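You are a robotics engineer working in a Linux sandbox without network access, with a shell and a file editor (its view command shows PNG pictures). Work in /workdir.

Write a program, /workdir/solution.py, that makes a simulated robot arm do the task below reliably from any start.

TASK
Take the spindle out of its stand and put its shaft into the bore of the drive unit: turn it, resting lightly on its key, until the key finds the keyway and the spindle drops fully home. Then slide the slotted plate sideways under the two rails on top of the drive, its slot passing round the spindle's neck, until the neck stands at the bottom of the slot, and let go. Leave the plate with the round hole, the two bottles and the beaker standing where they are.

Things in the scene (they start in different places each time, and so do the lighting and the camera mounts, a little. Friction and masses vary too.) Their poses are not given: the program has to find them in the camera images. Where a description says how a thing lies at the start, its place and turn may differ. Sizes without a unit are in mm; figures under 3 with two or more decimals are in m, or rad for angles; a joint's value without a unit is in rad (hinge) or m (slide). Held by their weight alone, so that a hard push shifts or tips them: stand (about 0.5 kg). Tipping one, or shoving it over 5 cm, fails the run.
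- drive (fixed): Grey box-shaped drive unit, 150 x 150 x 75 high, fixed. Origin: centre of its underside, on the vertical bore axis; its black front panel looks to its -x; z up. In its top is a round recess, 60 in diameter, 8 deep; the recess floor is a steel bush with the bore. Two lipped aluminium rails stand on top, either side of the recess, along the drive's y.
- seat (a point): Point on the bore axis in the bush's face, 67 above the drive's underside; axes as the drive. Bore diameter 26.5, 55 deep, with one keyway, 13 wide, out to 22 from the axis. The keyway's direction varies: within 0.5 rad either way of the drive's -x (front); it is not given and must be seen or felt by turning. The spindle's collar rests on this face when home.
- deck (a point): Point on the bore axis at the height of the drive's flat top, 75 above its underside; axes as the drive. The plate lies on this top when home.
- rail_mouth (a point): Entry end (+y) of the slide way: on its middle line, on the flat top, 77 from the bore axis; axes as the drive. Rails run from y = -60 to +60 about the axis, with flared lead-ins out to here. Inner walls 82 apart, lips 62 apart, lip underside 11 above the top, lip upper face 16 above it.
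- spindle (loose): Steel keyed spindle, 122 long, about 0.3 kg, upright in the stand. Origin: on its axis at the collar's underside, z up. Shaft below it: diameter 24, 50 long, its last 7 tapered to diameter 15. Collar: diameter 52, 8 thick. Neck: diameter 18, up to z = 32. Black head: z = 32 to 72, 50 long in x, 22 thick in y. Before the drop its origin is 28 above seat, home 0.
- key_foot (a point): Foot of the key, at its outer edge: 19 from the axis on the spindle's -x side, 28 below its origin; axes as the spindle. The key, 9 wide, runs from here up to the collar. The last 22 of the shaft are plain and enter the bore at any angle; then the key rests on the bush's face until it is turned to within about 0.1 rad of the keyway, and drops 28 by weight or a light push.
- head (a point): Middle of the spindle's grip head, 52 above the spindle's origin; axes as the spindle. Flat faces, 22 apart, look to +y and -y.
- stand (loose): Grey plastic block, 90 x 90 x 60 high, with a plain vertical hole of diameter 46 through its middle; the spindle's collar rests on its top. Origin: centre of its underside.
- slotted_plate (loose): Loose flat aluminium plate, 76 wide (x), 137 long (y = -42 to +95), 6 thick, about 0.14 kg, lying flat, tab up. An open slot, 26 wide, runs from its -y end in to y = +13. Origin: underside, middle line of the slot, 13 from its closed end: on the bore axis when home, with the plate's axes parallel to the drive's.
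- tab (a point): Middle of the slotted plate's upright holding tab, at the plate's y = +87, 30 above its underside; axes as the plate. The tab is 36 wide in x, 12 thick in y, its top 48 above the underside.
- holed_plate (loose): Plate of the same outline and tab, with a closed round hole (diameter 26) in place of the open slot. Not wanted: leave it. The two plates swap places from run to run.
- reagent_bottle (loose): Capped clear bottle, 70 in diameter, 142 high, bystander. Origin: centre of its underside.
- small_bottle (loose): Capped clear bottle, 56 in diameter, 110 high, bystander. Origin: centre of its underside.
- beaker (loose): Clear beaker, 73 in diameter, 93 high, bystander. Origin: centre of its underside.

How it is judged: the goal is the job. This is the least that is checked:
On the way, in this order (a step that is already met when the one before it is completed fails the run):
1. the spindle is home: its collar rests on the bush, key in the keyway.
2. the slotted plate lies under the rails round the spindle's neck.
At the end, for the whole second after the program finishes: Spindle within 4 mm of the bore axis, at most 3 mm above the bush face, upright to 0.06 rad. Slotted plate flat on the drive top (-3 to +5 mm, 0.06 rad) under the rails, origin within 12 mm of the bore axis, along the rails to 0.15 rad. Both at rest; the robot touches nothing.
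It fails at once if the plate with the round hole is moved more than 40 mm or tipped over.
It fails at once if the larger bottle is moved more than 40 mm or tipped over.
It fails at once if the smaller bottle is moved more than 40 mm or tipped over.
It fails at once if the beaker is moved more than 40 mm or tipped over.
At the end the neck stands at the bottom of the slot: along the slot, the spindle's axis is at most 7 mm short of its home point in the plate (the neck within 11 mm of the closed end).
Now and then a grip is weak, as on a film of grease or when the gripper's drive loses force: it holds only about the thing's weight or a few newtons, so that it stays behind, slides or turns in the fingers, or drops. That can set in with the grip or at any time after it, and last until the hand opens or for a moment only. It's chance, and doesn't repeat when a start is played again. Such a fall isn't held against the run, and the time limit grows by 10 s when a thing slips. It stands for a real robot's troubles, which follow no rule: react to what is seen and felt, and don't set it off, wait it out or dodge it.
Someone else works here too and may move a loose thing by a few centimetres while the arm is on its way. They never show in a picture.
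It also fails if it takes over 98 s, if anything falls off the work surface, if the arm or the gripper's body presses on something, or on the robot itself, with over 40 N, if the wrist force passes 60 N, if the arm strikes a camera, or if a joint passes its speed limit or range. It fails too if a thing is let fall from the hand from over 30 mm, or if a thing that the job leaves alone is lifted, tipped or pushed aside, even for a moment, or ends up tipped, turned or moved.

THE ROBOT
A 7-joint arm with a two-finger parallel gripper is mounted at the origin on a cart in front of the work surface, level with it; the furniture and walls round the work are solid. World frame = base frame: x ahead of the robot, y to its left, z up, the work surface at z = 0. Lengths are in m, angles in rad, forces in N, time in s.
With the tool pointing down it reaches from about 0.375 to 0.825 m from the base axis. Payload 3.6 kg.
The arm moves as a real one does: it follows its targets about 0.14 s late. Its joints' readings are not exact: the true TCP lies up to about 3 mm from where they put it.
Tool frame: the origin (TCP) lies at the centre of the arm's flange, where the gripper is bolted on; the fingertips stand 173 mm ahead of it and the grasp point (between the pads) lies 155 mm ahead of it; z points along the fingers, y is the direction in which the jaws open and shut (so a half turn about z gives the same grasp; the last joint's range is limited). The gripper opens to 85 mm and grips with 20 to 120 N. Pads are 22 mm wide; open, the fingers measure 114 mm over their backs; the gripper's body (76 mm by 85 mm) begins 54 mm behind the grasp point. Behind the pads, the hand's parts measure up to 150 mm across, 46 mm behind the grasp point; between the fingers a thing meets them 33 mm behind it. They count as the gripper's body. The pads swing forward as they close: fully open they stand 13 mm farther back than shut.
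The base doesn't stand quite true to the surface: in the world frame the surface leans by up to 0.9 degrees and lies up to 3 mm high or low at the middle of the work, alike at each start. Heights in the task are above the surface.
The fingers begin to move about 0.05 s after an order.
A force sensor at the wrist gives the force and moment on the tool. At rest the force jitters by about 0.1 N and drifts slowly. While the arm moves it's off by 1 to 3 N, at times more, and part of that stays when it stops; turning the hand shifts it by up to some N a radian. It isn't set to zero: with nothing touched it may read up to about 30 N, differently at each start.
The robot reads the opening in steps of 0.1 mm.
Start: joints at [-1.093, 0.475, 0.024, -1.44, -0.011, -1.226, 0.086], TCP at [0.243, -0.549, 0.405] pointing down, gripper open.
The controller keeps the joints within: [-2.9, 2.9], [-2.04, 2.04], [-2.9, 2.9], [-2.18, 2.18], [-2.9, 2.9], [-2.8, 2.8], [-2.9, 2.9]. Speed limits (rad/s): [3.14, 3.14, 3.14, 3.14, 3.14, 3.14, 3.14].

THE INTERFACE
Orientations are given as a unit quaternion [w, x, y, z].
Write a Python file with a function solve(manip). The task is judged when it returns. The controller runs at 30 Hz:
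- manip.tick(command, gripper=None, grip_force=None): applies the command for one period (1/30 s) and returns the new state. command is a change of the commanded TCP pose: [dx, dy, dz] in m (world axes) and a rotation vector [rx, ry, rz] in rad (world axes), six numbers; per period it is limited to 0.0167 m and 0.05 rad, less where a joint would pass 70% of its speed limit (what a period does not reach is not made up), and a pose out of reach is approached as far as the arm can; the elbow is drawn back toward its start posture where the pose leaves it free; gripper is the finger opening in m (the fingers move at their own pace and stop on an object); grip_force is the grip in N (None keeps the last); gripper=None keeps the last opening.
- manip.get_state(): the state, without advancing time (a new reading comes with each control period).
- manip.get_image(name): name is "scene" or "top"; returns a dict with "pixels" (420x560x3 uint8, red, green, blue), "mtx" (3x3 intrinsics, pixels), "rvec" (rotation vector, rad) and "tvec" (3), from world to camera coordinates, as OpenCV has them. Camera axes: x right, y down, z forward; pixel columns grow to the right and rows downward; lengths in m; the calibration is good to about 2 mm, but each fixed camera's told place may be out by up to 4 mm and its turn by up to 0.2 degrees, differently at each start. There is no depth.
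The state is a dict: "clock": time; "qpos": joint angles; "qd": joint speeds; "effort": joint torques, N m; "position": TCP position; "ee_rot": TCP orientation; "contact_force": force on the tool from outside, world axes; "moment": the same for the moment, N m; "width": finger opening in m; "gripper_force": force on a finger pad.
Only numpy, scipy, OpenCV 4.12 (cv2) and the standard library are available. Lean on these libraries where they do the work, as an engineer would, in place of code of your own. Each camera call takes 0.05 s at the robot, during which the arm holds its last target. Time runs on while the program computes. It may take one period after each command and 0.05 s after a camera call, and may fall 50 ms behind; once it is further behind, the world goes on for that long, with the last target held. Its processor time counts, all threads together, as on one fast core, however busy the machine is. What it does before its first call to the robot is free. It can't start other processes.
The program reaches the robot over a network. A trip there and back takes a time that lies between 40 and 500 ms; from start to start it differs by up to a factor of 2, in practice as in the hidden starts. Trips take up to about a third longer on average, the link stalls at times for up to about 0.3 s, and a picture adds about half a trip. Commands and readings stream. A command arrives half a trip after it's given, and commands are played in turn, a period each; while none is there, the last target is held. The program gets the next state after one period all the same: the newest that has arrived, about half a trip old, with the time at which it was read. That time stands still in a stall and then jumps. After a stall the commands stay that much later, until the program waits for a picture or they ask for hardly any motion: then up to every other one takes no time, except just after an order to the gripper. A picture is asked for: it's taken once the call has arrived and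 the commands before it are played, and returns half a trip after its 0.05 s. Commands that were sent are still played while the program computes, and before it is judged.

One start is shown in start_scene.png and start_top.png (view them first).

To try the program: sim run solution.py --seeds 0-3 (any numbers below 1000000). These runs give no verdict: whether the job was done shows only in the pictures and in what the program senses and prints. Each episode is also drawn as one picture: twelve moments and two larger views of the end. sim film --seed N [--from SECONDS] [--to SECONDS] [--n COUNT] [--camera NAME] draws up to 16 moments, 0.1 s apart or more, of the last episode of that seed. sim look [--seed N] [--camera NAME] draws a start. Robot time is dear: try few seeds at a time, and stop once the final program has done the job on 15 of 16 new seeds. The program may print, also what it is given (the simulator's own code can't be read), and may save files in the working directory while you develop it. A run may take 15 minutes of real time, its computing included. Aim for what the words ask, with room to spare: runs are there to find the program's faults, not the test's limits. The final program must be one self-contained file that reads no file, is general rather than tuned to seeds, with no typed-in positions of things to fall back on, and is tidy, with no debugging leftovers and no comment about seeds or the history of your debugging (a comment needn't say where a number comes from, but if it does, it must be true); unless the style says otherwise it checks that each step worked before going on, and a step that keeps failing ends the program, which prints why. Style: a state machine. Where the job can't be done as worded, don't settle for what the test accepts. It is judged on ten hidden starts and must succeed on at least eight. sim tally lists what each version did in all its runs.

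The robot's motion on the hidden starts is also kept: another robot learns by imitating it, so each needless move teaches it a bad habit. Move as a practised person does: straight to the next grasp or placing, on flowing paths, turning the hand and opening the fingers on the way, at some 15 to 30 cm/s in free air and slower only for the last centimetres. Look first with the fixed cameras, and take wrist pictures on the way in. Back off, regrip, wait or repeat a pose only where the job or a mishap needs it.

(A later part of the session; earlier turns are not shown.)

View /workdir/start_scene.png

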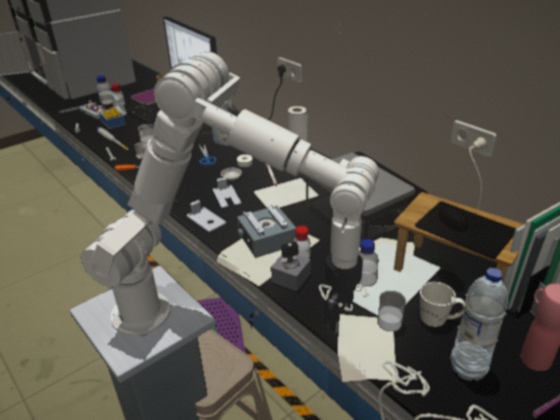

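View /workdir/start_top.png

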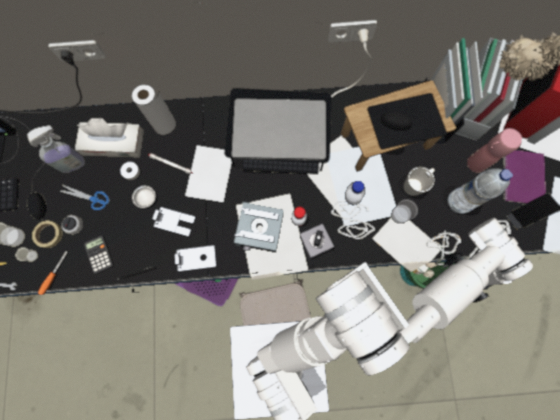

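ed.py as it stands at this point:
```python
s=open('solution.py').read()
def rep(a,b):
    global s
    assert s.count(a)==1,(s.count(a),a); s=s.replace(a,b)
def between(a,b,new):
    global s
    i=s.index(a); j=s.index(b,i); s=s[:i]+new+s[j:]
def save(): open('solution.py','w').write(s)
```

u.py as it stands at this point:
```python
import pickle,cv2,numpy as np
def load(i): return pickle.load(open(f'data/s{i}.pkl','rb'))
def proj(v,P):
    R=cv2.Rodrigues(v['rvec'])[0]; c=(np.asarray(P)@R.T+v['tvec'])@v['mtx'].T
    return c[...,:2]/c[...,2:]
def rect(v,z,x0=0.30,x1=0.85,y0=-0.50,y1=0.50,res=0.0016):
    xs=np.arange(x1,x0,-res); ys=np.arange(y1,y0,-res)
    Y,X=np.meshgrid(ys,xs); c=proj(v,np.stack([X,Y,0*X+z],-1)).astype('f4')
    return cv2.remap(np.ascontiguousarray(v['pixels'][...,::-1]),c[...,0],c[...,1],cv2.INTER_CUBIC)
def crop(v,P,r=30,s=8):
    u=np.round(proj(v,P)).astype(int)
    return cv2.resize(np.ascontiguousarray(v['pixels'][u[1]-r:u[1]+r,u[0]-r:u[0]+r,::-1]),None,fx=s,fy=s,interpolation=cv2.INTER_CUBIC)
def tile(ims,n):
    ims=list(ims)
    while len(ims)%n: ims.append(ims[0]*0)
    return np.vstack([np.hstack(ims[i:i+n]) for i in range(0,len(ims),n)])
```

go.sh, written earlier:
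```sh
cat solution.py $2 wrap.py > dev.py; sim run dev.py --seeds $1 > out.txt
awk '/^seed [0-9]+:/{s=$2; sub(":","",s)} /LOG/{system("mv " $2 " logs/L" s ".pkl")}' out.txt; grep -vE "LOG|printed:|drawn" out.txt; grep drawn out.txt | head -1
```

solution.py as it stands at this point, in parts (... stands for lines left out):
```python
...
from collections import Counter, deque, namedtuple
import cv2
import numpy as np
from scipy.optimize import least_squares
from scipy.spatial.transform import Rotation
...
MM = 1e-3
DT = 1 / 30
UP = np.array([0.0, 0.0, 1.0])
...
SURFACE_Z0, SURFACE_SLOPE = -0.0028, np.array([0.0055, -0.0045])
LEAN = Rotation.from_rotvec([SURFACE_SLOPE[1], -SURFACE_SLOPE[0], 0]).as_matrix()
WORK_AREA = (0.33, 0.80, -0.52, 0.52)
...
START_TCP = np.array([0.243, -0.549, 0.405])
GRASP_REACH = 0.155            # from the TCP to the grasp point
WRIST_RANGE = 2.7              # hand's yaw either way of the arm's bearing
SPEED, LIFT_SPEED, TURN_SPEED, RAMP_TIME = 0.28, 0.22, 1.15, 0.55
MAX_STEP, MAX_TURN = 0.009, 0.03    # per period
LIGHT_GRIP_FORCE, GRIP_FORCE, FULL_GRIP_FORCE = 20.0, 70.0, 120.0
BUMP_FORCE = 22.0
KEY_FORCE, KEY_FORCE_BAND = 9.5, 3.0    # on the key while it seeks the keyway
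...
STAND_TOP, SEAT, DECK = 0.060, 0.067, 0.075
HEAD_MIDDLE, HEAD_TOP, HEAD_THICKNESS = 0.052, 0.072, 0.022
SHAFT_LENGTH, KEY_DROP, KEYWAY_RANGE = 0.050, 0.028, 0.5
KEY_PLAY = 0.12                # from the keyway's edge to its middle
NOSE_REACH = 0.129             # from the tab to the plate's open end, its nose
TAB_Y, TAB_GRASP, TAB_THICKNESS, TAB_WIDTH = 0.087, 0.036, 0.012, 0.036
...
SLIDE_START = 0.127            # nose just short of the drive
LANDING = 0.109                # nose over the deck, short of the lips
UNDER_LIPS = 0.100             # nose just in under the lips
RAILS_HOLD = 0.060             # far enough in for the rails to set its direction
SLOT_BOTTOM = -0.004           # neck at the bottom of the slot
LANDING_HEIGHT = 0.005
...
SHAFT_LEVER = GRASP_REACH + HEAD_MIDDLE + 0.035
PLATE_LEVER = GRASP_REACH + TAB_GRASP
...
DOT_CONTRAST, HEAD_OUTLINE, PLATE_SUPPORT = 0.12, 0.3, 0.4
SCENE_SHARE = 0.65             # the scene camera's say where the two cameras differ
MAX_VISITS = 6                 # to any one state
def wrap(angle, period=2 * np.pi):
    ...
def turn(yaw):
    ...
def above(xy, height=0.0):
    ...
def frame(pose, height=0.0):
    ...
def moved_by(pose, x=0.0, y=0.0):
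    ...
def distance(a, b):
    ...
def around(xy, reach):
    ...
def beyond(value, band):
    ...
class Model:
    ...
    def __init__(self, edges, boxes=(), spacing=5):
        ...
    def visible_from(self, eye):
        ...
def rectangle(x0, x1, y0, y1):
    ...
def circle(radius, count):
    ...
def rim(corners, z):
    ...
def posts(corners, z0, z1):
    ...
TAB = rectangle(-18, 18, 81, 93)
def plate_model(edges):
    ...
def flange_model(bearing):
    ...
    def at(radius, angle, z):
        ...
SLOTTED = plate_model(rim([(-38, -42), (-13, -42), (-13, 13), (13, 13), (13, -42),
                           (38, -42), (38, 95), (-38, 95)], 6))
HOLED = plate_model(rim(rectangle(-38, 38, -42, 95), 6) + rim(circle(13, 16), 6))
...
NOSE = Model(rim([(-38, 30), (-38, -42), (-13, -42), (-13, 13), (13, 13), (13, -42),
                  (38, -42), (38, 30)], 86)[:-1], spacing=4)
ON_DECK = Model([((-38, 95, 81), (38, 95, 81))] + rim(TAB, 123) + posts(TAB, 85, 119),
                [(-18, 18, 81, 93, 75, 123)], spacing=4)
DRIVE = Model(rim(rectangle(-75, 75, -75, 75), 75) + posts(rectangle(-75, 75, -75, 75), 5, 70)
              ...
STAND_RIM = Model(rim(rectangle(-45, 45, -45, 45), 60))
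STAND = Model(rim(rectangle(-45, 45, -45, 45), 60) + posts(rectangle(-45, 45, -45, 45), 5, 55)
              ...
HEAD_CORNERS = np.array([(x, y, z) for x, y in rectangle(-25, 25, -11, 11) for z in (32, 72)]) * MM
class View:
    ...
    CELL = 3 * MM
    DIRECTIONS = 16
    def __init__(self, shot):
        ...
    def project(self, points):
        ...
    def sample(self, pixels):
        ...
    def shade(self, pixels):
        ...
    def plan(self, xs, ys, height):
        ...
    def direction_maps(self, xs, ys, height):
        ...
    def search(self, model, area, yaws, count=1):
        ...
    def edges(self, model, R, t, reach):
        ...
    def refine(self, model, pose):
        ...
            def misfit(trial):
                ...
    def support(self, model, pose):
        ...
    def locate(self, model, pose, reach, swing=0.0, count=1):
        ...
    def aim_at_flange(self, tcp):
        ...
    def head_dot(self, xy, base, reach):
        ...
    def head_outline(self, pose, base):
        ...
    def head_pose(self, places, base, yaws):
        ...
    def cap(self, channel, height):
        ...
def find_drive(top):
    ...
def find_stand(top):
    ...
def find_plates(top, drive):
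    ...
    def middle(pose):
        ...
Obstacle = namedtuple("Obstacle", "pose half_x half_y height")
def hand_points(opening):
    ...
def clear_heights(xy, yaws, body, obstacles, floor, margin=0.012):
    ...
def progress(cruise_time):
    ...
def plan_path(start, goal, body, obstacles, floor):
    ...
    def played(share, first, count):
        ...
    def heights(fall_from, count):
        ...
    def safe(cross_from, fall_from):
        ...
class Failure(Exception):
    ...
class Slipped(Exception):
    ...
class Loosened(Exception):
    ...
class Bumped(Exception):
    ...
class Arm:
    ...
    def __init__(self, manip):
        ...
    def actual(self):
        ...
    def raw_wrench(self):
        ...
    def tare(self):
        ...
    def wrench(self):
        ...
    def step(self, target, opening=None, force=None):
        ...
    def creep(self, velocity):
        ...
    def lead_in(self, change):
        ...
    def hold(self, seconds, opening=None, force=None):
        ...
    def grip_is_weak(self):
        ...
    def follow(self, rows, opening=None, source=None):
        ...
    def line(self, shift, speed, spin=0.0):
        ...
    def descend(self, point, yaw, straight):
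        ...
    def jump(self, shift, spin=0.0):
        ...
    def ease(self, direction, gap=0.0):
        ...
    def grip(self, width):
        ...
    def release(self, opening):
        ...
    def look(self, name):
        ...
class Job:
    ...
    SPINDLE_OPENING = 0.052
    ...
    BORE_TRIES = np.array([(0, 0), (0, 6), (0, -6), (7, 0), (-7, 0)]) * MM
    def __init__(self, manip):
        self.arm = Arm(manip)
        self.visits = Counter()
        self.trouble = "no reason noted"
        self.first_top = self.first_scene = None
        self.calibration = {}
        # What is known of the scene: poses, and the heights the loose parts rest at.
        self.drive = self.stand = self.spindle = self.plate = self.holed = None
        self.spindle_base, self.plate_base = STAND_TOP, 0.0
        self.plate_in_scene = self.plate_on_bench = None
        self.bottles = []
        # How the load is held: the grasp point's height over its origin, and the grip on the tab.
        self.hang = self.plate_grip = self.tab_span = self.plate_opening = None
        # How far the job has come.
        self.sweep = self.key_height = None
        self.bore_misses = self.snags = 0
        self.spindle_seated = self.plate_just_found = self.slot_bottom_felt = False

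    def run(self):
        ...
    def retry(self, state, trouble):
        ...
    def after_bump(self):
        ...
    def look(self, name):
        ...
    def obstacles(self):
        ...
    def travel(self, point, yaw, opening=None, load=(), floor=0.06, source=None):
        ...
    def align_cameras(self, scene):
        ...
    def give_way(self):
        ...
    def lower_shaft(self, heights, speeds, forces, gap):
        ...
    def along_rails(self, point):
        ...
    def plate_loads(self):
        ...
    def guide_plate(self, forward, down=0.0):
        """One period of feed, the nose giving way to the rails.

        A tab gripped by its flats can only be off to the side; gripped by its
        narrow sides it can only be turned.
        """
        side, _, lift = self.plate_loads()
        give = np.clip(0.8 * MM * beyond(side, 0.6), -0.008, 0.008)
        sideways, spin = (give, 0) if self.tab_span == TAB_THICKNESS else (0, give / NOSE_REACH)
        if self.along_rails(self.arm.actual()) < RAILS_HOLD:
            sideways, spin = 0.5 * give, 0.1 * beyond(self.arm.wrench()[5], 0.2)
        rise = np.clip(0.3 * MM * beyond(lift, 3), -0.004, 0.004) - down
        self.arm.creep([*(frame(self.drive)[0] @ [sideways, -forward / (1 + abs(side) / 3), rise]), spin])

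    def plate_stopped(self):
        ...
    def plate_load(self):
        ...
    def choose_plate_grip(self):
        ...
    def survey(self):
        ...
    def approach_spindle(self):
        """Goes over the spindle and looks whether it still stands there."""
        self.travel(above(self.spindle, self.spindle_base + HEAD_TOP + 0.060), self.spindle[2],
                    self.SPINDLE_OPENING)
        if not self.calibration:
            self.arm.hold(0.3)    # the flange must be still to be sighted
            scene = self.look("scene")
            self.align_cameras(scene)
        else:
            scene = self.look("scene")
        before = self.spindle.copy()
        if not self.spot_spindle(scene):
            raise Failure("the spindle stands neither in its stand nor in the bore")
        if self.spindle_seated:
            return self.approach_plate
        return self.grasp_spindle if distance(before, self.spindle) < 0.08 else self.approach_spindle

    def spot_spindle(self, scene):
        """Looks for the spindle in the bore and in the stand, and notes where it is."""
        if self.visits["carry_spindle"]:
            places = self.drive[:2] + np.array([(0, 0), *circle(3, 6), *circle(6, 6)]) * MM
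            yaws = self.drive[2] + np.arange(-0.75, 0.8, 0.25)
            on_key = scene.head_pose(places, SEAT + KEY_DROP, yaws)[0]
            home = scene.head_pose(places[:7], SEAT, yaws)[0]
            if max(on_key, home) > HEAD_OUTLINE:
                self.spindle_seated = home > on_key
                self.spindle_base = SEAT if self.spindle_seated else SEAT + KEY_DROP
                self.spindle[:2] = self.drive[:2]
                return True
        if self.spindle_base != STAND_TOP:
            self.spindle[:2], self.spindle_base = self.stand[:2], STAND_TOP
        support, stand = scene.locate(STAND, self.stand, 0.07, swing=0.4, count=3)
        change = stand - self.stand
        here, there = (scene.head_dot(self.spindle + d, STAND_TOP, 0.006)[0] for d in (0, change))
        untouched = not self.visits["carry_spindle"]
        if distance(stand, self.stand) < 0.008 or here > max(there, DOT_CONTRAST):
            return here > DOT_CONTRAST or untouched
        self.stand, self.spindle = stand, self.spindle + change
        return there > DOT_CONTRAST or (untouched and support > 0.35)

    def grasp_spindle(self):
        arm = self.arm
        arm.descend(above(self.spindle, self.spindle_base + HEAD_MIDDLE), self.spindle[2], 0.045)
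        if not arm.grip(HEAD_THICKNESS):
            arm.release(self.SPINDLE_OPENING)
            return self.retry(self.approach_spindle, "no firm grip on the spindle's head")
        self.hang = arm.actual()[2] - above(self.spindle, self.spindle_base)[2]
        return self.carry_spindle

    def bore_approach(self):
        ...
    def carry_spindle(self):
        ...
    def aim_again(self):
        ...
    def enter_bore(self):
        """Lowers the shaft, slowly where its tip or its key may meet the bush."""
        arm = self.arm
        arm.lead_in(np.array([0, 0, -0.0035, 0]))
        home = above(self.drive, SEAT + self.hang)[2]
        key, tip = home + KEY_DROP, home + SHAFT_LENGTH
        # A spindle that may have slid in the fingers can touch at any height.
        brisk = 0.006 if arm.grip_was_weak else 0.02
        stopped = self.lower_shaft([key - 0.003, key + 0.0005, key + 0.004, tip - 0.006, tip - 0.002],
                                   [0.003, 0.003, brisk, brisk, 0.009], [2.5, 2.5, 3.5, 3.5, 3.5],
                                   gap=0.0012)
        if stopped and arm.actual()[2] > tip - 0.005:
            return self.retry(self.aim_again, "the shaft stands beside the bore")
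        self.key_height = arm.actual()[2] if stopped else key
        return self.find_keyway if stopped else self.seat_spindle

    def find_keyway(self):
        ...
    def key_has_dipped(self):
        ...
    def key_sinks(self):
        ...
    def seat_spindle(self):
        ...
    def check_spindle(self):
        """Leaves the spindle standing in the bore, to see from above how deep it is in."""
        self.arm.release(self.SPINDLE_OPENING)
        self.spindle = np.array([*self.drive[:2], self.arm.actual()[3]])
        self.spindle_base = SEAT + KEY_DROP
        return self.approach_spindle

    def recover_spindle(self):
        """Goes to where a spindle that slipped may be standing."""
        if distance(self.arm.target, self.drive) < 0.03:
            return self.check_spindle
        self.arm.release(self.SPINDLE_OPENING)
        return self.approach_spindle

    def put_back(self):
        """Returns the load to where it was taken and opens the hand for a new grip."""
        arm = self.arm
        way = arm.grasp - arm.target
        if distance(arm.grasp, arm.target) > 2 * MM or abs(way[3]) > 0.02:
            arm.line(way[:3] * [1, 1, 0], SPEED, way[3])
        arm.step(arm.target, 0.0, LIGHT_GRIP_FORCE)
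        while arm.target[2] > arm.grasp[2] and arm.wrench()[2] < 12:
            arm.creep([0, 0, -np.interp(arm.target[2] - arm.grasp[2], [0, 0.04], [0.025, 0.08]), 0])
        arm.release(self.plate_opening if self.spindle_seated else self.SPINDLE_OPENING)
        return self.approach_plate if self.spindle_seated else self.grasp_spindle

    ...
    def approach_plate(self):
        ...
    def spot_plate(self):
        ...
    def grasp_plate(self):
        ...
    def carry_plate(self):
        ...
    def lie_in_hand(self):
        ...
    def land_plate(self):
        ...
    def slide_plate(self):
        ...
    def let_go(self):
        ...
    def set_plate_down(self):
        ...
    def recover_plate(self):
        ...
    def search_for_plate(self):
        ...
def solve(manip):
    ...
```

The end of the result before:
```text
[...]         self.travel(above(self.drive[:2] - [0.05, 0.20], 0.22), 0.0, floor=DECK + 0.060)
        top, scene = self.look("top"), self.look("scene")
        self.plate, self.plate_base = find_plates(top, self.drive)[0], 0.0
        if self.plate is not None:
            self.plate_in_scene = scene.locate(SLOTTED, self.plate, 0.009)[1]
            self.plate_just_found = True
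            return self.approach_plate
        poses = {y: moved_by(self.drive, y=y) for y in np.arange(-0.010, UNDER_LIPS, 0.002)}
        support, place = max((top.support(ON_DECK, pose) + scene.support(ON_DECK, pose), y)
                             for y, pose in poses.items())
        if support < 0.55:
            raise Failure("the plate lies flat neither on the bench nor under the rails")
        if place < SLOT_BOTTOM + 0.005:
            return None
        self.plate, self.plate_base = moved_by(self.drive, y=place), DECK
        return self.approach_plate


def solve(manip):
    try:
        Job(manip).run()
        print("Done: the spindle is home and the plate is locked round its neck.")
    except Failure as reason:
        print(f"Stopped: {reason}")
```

```bash
cd /workdir && cat > t15.py <<'EOF'
import pickle,numpy as np,glob
from solution import *
rng=np.random.default_rng(0)
class A: pass
for k in range(17):
    try: log,pics=pickle.load(open(f'logs/L{k}.pkl','rb'))
    except: continue
    if len(pics)<5 or 'stand' not in pics[2][4]: continue
    j=Job.__new__(Job); j.arm=A(); j.arm.state=pics[2][2]
    j.first_top,j.first_scene=View(pics[0][1]),View(pics[1][1])
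    j.drive=find_drive(j.first_top); j.stand,j.spindle=find_stand(j.first_top); j.plate=find_plates(j.first_top,j.drive)[0]
    sc=View(pics[2][1]); j.align_cameras(sc)
    s,p=sc.locate(STAND,j.stand,0.07,swing=.4,count=3)
    out='%2d sup %.2f d %s dot %.2f outl %.2f |'%(k,s,((p-j.stand)*1e3).round(0),sc.head_dot(j.spindle,STAND_TOP,.006)[0], sc.head_pose(j.spindle[:2]+np.array([(0,0),*circle(3,6)])*MM,STAND_TOP,[j.spindle[2]])[0])
    for t in range(3):
        a=rng.uniform(0,7); d=np.array([np.cos(a),np.sin(a),0])*rng.uniform(.016,.035)
        s,p=sc.locate(STAND,j.stand+d,0.07,swing=.4,count=3)
        out+=' e%.0f old %.2f here %.2f;'%(distance(p,j.stand)*1e3,sc.locate(STAND,j.stand+d,0.004)[0],sc.head_dot(j.spindle+d,STAND_TOP,.006)[0])
    print(out)
EOF
python t15.py
```

```text
 0 sup 0.44 d [-0. -2. -5.] dot 0.48 outl 0.38 | e6 old 0.30 here 0.03; e1 old 0.25 here -0.18; e5 old 0.12 here 0.03;
 1 sup 0.58 d [ 1. -1. 20.] dot 0.85 outl 0.29 | e1 old 0.11 here 0.04; e1 old 0.12 here 0.04; e1 old 0.53 here -0.08;
 2 sup 0.43 d [-1. -3. 45.] dot 0.48 outl 0.47 | e3 old 0.17 here -0.27; e3 old 0.25 here -0.10; e3 old 0.19 here 0.07;
 3 sup 0.53 d [ 1. -1. 38.] dot 0.22 outl 0.53 | e1 old 0.26 here 0.13; e1 old 0.39 here 0.05; e1 old 0.26 here 0.00;
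 4 sup 0.50 d [ 4.  1. -0.] dot 0.46 outl 0.47 | e4 old 0.28 here 0.05; e4 old 0.15 here -0.48; e4 old 0.26 here -0.02;
 5 sup 0.59 d [ 1. -2.  3.] dot 0.48 outl 0.45 | e2 old 0.25 here 0.16; e2 old 0.17 here -0.23; e2 old 0.14 here 0.16;
 6 sup 0.54 d [  1.   2. -11.] dot 0.62 outl 0.20 | e2 old 0.23 here 0.01; e2 old 0.21 here -0.05; e2 old 0.15 here 0.03;
 7 sup 0.45 d [  1.   3. -14.] dot 0.31 outl 0.16 | e3 old 0.32 here 0.02; e3 old 0.20 here 0.11; e3 old 0.21 here 0.05;
 8 sup 0.46 d [ 3.  3. 16.] dot 0.33 outl 0.45 | e4 old 0.20 here 0.04; e4 old 0.10 here -0.02; e4 old 0.21 here -0.25;
 9 sup 0.49 d [ 1.  1. -9.] dot 0.79 outl 0.41 | e2 old 0.25 here 0.19; e2 old 0.14 here 0.22; e2 old 0.22 here 0.23;
10 sup 0.62 d [  1.  -1. -10.] dot 0.59 outl 0.30 | e1 old 0.28 here 0.12; e1 old 0.19 here 0.10; e1 old 0.11 here -0.03;
11 sup 0.42 d [ 0. -0.  4.] dot 0.79 outl 0.23 | e1 old 0.21 here 0.14; e1 old 0.29 here -0.08; e0 old 0.13 here 0.12;
12 sup 0.52 d [  2.   1. -13.] dot 0.76 outl 0.26 | e2 old 0.08 here -0.01; e2 old 0.28 here 0.12; e2 old 0.20 here -0.27;
13 sup 0.53 d [ 1. -0. 37.] dot 0.29 outl 0.33 | e1 old 0.24 here 0.09; e1 old 0.30 here 0.07; e1 old 0.25 here 0.08;
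14 sup 0.63 d [ -0.   1. -12.] dot 0.30 outl 0.49 | e1 old 0.12 here 0.03; e1 old 0.15 here -0.00; e1 old 0.33 here -0.03;
15 sup 0.61 d [ -1.  -2. -10.] dot 0.83 outl 0.40 | e2 old 0.24 here 0.06; e2 old 0.25 here 0.02; e2 old 0.12 here 0.07;
16 sup 0.56 d [ 0. -2. -6.] dot 0.52 outl 0.46 | e2 old 0.31 here 0.02; e1 old 0.23 here 0.01; e2 old 0.25 here -0.06;
```

```bash
cd /workdir && python - <<'EOF'
from ed import *
between("        untouched = not self.visits","    def grasp_spindle","""        if distance(stand, self.stand) > 0.008 and support > 0.35 and here < max(there, DOT_CONTRAST):
            self.stand, self.spindle, here = stand, self.spindle + change, there
        return here > DOT_CONTRAST

""")
rep("""        if not self.spot_spindle(scene):
""","""        # The hand's shadow can hide the spindle, so the picture alone doesn't prove it gone.
        if not self.spot_spindle(scene) and self.spindle_missing:
""")
rep("""        if not arm.grip(HEAD_THICKNESS):
""","""        held = arm.grip(HEAD_THICKNESS)
        self.spindle_missing = arm.state["width"] < HEAD_THICKNESS / 2
        if not held:
""")
rep("""        self.arm.release(self.SPINDLE_OPENING)
        return self.approach_spindle

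    def put_back""","""        self.arm.release(self.SPINDLE_OPENING)
        self.spindle_missing = distance(self.arm.target, self.spindle) > 0.03
        return self.approach_spindle

    def put_back""")
rep("        self.spindle_seated = self.plate_just_found = self.slot_bottom_felt = False\n",
    "        self.spindle_missing = self.spindle_seated = False\n        self.plate_just_found = self.slot_bottom_felt = False\n")
between("        arm.step(arm.target, 0.0, LIGHT_GRIP_FORCE)","        arm.release(self.plate_opening if","""        # The last stretch is gripped lightly, so that a load that has slid down can slide back.
        for height, force in ((0.04, FULL_GRIP_FORCE), (0.0, LIGHT_GRIP_FORCE)):
            arm.step(arm.target, 0.0, force)
            while arm.target[2] > arm.grasp[2] + height and arm.wrench()[2] < 12:
                speed = np.interp(arm.target[2] - arm.grasp[2], [0, 0.04], [0.025, 0.08])
                arm.creep([0, 0, -speed, 0])
""")
rep("        if stopped and arm.actual()[2] > tip - 0.005:","        if stopped and arm.actual()[2] > tip - 0.005 and not arm.grip_was_weak:")
rep("""        self.arm.creep([*(frame(self.drive)[0] @ [sideways, -forward / (1 + abs(side) / 3), rise]), spin])""",
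"""        feed = forward / (1 + abs(side) / 3)
        self.arm.creep([*(frame(self.drive)[0] @ [sideways, -feed, rise]), spin])""")
save()
EOF
cat > x5.py <<'EOF'

# injection D: the stand is believed 28 mm off after the survey
_sv=Job.survey
def survey(self):
    r=_sv(self); d=np.array([0.02,-0.02,0]); self.stand=self.stand+d; self.spindle=self.spindle+d; return r
Job.survey=survey
EOF
bash go.sh 17 x5.py; sed -n '1,60p' solution.py
```

```text
seed 17: ran (30.37 s, 0.33 s of it while the program computed)
  peaks (forces smoothed over 0.04 s; joint_speed as a share of its limit): {'wrist_N': 14.79, 'joint_speed': 0.24}
    Done: the spindle is home and the plate is locked round its neck.
    approach_spindle@0.8(4N) grasp_spindle@2.9(12N) carry_spindle@4.5(8N) enter_bore@6.5(5N) find_keyway@9.2(19N) seat_spindle@11.4(14N) approach_plate@13.3(13N) grasp_plate@16.4(2N) carry_plate@17.9(7N) land_plate@20.2(4N) slide_plate@22.6(8N) let_go@27.7(10N)
1 run
seed 17 drawn, picture: /workdir/pics/film_56_17.png
"""Seat a keyed spindle in a drive unit and lock it with a slotted plate.

Things are found by fitting edge models to the two fixed cameras; the last
millimetres of each fit are made by feel. A pose is (x, y, yaw) on the work
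surface. Models are drawn in mm; everything else is in m, rad, N and s.
"""
from collections import Counter, deque, namedtuple

import cv2
import numpy as np
from scipy.optimize import least_squares
from scipy.spatial.transform import Rotation

cv2.setNumThreads(1)

MM = 1e-3
DT = 1 / 30
UP = np.array([0.0, 0.0, 1.0])

# The cell. The surface's plane in the robot's frame was measured by touch.
SURFACE_Z0, SURFACE_SLOPE = -0.0028, np.array([0.0055, -0.0045])
LEAN = Rotation.from_rotvec([SURFACE_SLOPE[1], -SURFACE_SLOPE[0], 0]).as_matrix()
WORK_AREA = (0.33, 0.80, -0.52, 0.52)

# The robot.
START_TCP = np.array([0.243, -0.549, 0.405])
GRASP_REACH = 0.155            # from the TCP to the grasp point
WRIST_RANGE = 2.7              # hand's yaw either way of the arm's bearing
SPEED, LIFT_SPEED, TURN_SPEED, RAMP_TIME = 0.28, 0.22, 1.15, 0.55
MAX_STEP, MAX_TURN = 0.009, 0.03    # per period
LIGHT_GRIP_FORCE, GRIP_FORCE, FULL_GRIP_FORCE = 20.0, 70.0, 120.0
BUMP_FORCE = 22.0
KEY_FORCE, KEY_FORCE_BAND = 9.5, 3.0    # on the key while it seeks the keyway

# The parts.
STAND_TOP, SEAT, DECK = 0.060, 0.067, 0.075
HEAD_MIDDLE, HEAD_TOP, HEAD_THICKNESS = 0.052, 0.072, 0.022
SHAFT_LENGTH, KEY_DROP, KEYWAY_RANGE = 0.050, 0.028, 0.5
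KEY_PLAY = 0.12                # from the keyway's edge to its middle
NOSE_REACH = 0.129             # from the tab to the plate's open end, its nose
TAB_Y, TAB_GRASP, TAB_THICKNESS, TAB_WIDTH = 0.087, 0.036, 0.012, 0.036

# Places of the plate's origin along the rails.
SLIDE_START = 0.127            # nose just short of the drive
LANDING = 0.109                # nose over the deck, short of the lips
UNDER_LIPS = 0.100             # nose just in under the lips
RAILS_HOLD = 0.060             # far enough in for the rails to set its direction
SLOT_BOTTOM = -0.004           # neck at the bottom of the slot
LANDING_HEIGHT = 0.005

# Side loads are read from the wrist's moment, which is steadier than its force.
SHAFT_LEVER = GRASP_REACH + HEAD_MIDDLE + 0.035
PLATE_LEVER = GRASP_REACH + TAB_GRASP

# Least scores at which the head's dot, its outline and the plate count as seen.
DOT_CONTRAST, HEAD_OUTLINE, PLATE_SUPPORT = 0.12, 0.3, 0.4
SCENE_SHARE = 0.65             # the scene camera's say where the two cameras differ
MAX_VISITS = 6                 # to any one state
```

```bash
cd /workdir && sim run solution.py --seeds 100-103
```

```text
seed 100: ran (30.15 s, 0.31 s of it while the program computed)
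  peaks (forces smoothed over 0.04 s; joint_speed as a share of its limit): {'wrist_N': 13.18, 'joint_speed': 0.24}
  printed:
    Done: the spindle is home and the plate is locked round its neck.
seed 101: ran (27.86 s, 0.34 s of it while the program computed)
  peaks (forces smoothed over 0.04 s; joint_speed as a share of its limit): {'wrist_N': 11.75, 'joint_speed': 0.22}
  printed:
    Done: the spindle is home and the plate is locked round its neck.
seed 102: ran (35.69 s, 0.36 s of it while the program computed)
  peaks (forces smoothed over 0.04 s; joint_speed as a share of its limit): {'wrist_N': 14.08, 'joint_speed': 0.39}; upsets: ['slotted_plate was moved 26 mm at 20.0 s']
  printed:
    6.0 s: the grip has gone weak; going to put_back
    Done: the spindle is home and the plate is locked round its neck.
seed 103: ran (44.9 s, 0.35 s of it while the program computed)
  peaks (forces smoothed over 0.04 s; joint_speed as a share of its limit): {'wrist_N': 24.87, 'joint_speed': 0.33}; upsets: ['slotted_plate was moved 18 mm at 16.0 s']
  printed:
    25.3 s: the plate's nose does not come onto the deck; going to set_plate_down
    Done: the spindle is home and the plate is locked round its neck.
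seed 100 drawn, picture: /workdir/pics/film_60_100.png
seed 101 drawn, picture: /workdir/pics/film_60_101.png
seed 102 drawn, picture: /workdir/pics/film_60_102.png
seed 103 drawn, picture: /workdir/pics/film_60_103.png
4 run
```

View /workdir/pics/film_60_103.png

```bash
cd /workdir && sim film --seed 103 --from 17 --to 26 --n 12 --camera top
```

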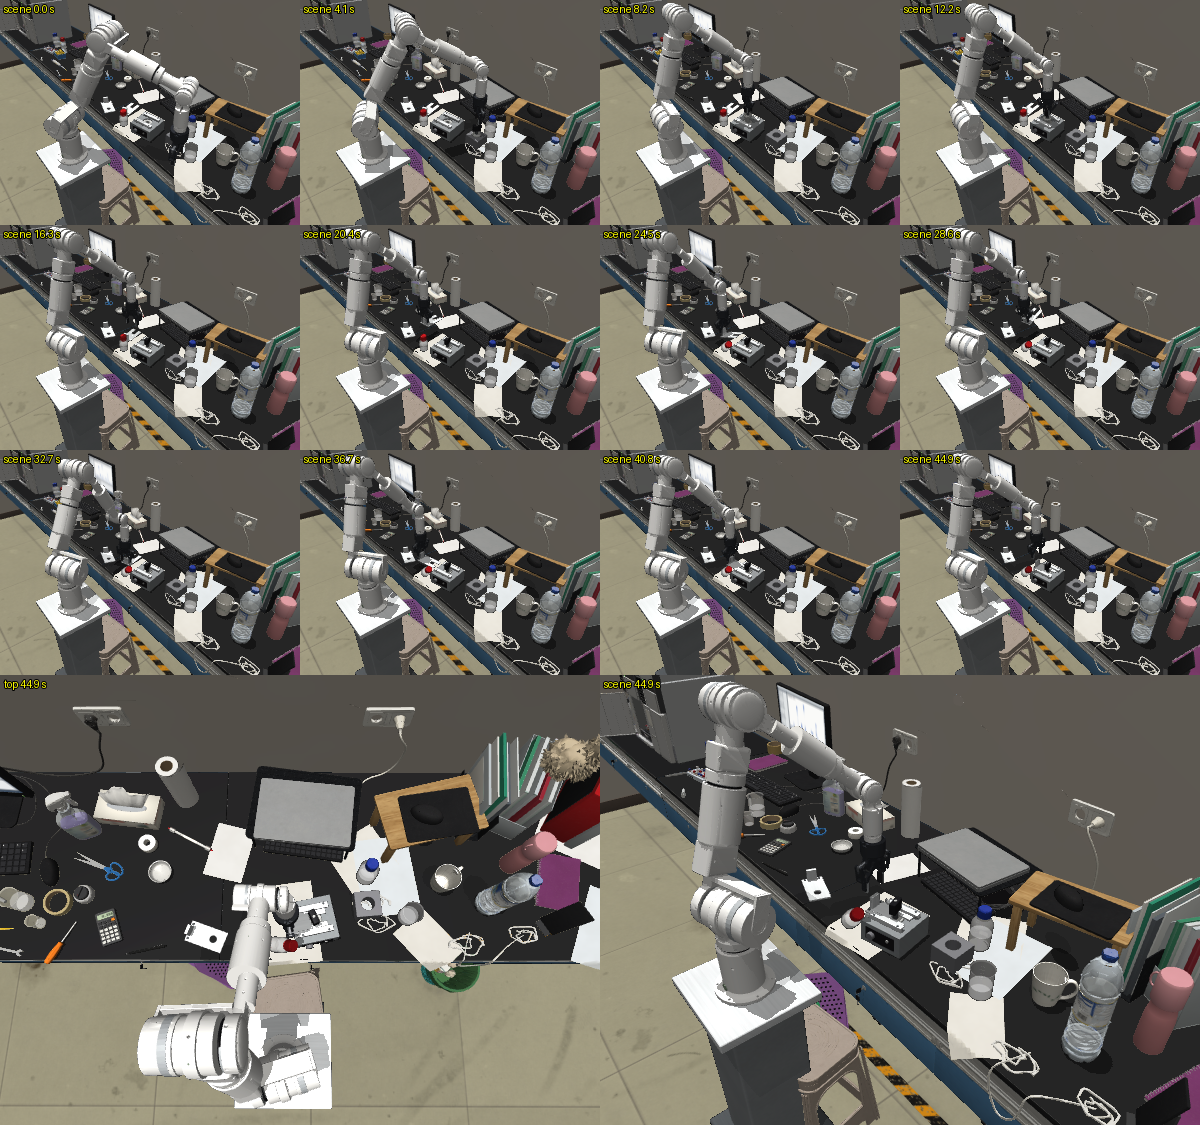

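```text
picture: /workdir/pics/part_7_103.png
```

View /workdir/pics/part_7_103.png

```bash
cd /workdir && sim tally | tail -3; sim film --seed 103 --from 21.5 --to 24.5 --n 12 --camera scene
```

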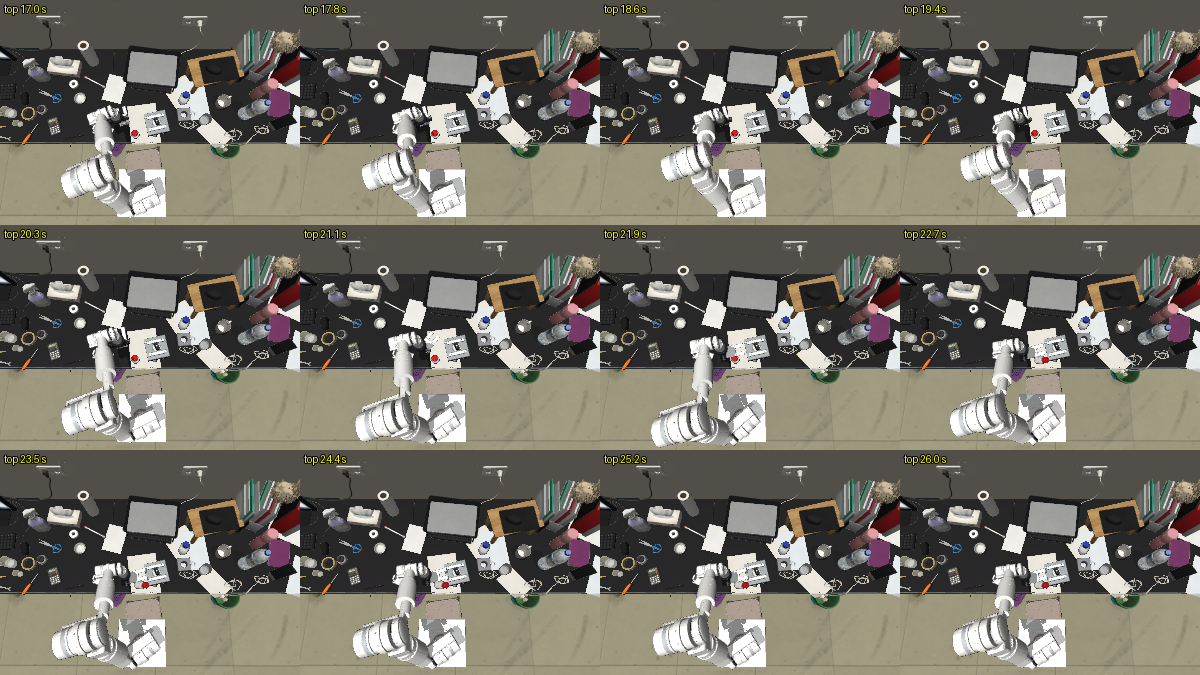

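```text
version 15, dev.py: 3 runs, on seeds 14-16; peak wrist force 14 N, highest fall 0 mm, largest shift of a thing to be left alone 0 mm
version 16, dev.py: 1 runs, on seeds 17; peak wrist force 15 N, highest fall 0 mm, largest shift of a thing to be left alone 0 mm
version 17, solution.py as it stands: 4 runs, on seeds 100-103; peak wrist force 25 N, highest fall 6 mm, largest shift of a thing to be left alone 84 mm
picture: /workdir/pics/part_8_103.png
```

View /workdir/pics/part_8_103.png

```bash
cd /workdir && cat grab.py; sim run grab.py --seeds 103 | tail -5; ls -t data | head -3; ls -t | head -5
```

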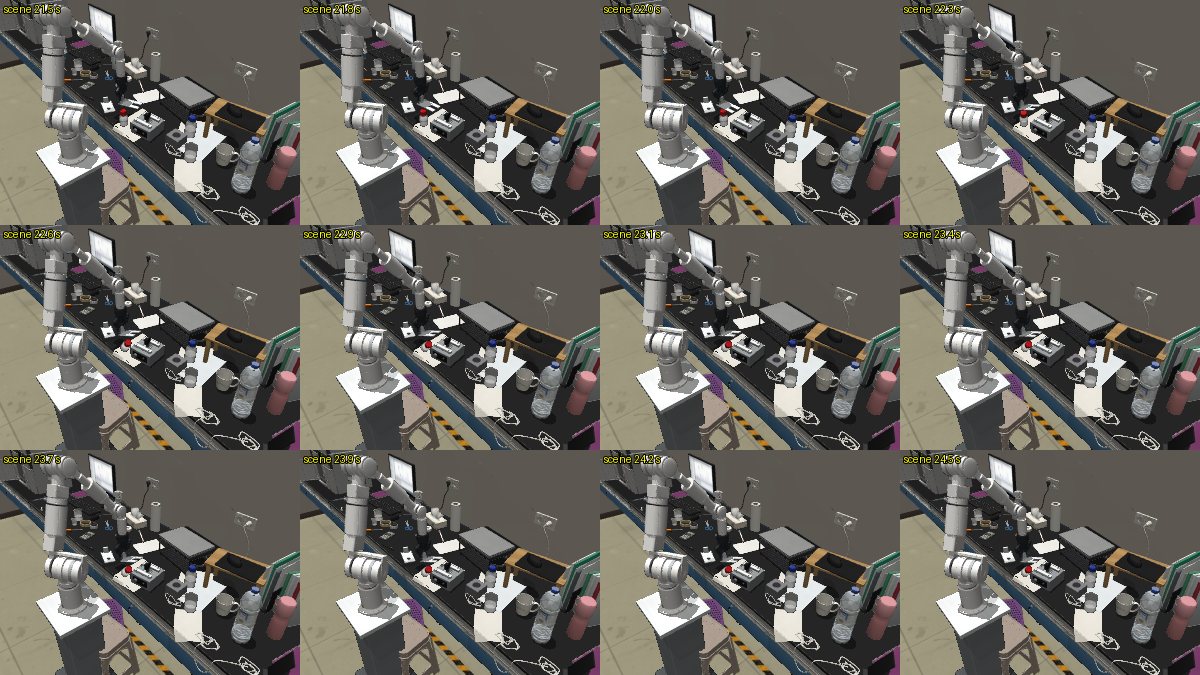

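```text
import numpy as np, pickle, time, os
def solve(manip):
    out={}
    for n in ("top","scene"):
        out[n]=manip.get_image(n)
    f='/workdir/data/g_%d_%d.pkl'%(time.time()*1000,os.getpid())
    print(f, manip.get_state()['clock'])
    pickle.dump(out,open(f,'wb'))
seed 103: ran (1.91 s)
  peaks (forces smoothed over 0.04 s; joint_speed as a share of its limit): {'wrist_N': 0.01, 'joint_speed': 0.0}
  printed:
    /workdir/data/g_1799221415870_3604.pkl 0.525
1 run
g_1799221415870_3604.pkl
s16.pkl
s17.pkl
data
pics
logs
out.txt
dev.py
```

```bash
cd /workdir && mv data/g_*.pkl data/s103.pkl && cat > t16.py <<'EOF'
from solution import *
from u import *
ims=[]
for k in [*range(18),103]:
    d=load(k); top=View(d['top']); dr=find_drive(top); c=top.cap(0,.11)
    loc=(c-dr)*[1,1,0]@turn(dr[2]); b=(top.cap(2,.142)-dr)*[1,1,0]@turn(dr[2])
    print(k,dr.round(3),c.round(3)[:2],'red in drive frame',(loc*1e3).round(0)[:2],'blue',(b*1e3).round(0)[:2])
print(find_plates(top,dr))
a=rect(d['top'],0.075,0.30,0.75,-0.2,0.45,0.0008); b=rect(d['top'],0.11,0.30,0.75,-0.2,0.45,0.0008)
cv2.imwrite('v.png',np.hstack([a,b]))
EOF
python t16.py
```

View /workdir/v.png

```text
0 [ 0.474  0.051 -0.287] [ 0.39  -0.091] red in drive frame [ -40. -160.] blue [ 238. -297.]
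1 [0.44  0.094 0.268] [ 0.384 -0.127] red in drive frame [-112. -199.] blue [  72. -433.]
2 [ 0.593 -0.034 -0.249] [ 0.402 -0.082] red in drive frame [-173.  -93.] blue [  74. -216.]
3 [ 0.488 -0.052  0.055] [0.393 0.08 ] red in drive frame [-87. 137.] blue [ 130. -221.]
4 [ 0.49   0.072 -0.256] [ 0.369 -0.049] red in drive frame [ -87. -148.] blue [ 210. -321.]
5 [ 0.574 -0.031 -0.129] [0.387 0.044] red in drive frame [-195.   50.] blue [  67. -270.]
6 [ 0.553 -0.04  -0.073] [0.411 0.014] red in drive frame [-145.   43.] blue [ 143. -242.]
7 [ 0.582  0.052 -0.165] [ 0.393 -0.037] red in drive frame [-172. -119.] blue [  91. -343.]
8 [0.491 0.046 0.169] [ 0.375 -0.07 ] red in drive frame [-134.  -95.] blue [  56. -355.]
9 [0.527 0.03  0.165] [ 0.402 -0.028] red in drive frame [-133.  -37.] blue [  68. -326.]
10 [ 0.544 -0.134 -0.21 ] [ 0.42  -0.079] red in drive frame [-133.   28.] blue [  74. -136.]
11 [ 0.514  0.044 -0.282] [ 0.387 -0.055] red in drive frame [ -95. -131.] blue [ 170. -385.]
12 [ 0.535  0.128 -0.193] [0.411 0.023] red in drive frame [-101. -127.] blue [ 160. -418.]
13 [ 0.503  0.046 -0.14 ] [ 0.414 -0.1  ] red in drive frame [ -67. -157.] blue [ 206. -331.]
14 [0.508 0.085 0.216] [0.378 0.053] red in drive frame [-134.   -4.] blue [  25. -383.]
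15 [ 0.536  0.026 -0.269] [ 0.378 -0.052] red in drive frame [-131. -117.] blue [ 142. -272.]
16 [ 0.528 -0.056 -0.091] [ 0.378 -0.106] red in drive frame [-145.  -64.] blue [  89. -217.]
17 [ 0.469 -0.105 -0.081] [0.405 0.068] red in drive frame [-78. 167.] blue [ 161. -220.]
103 [ 0.461 -0.091  0.214] [0.384 0.056] red in drive frame [-44. 160.] blue [ 132. -228.]
(array([0.54472497, 0.17818409, 1.86585015]), array([ 0.40364864,  0.26218885, -0.34399219]))
```

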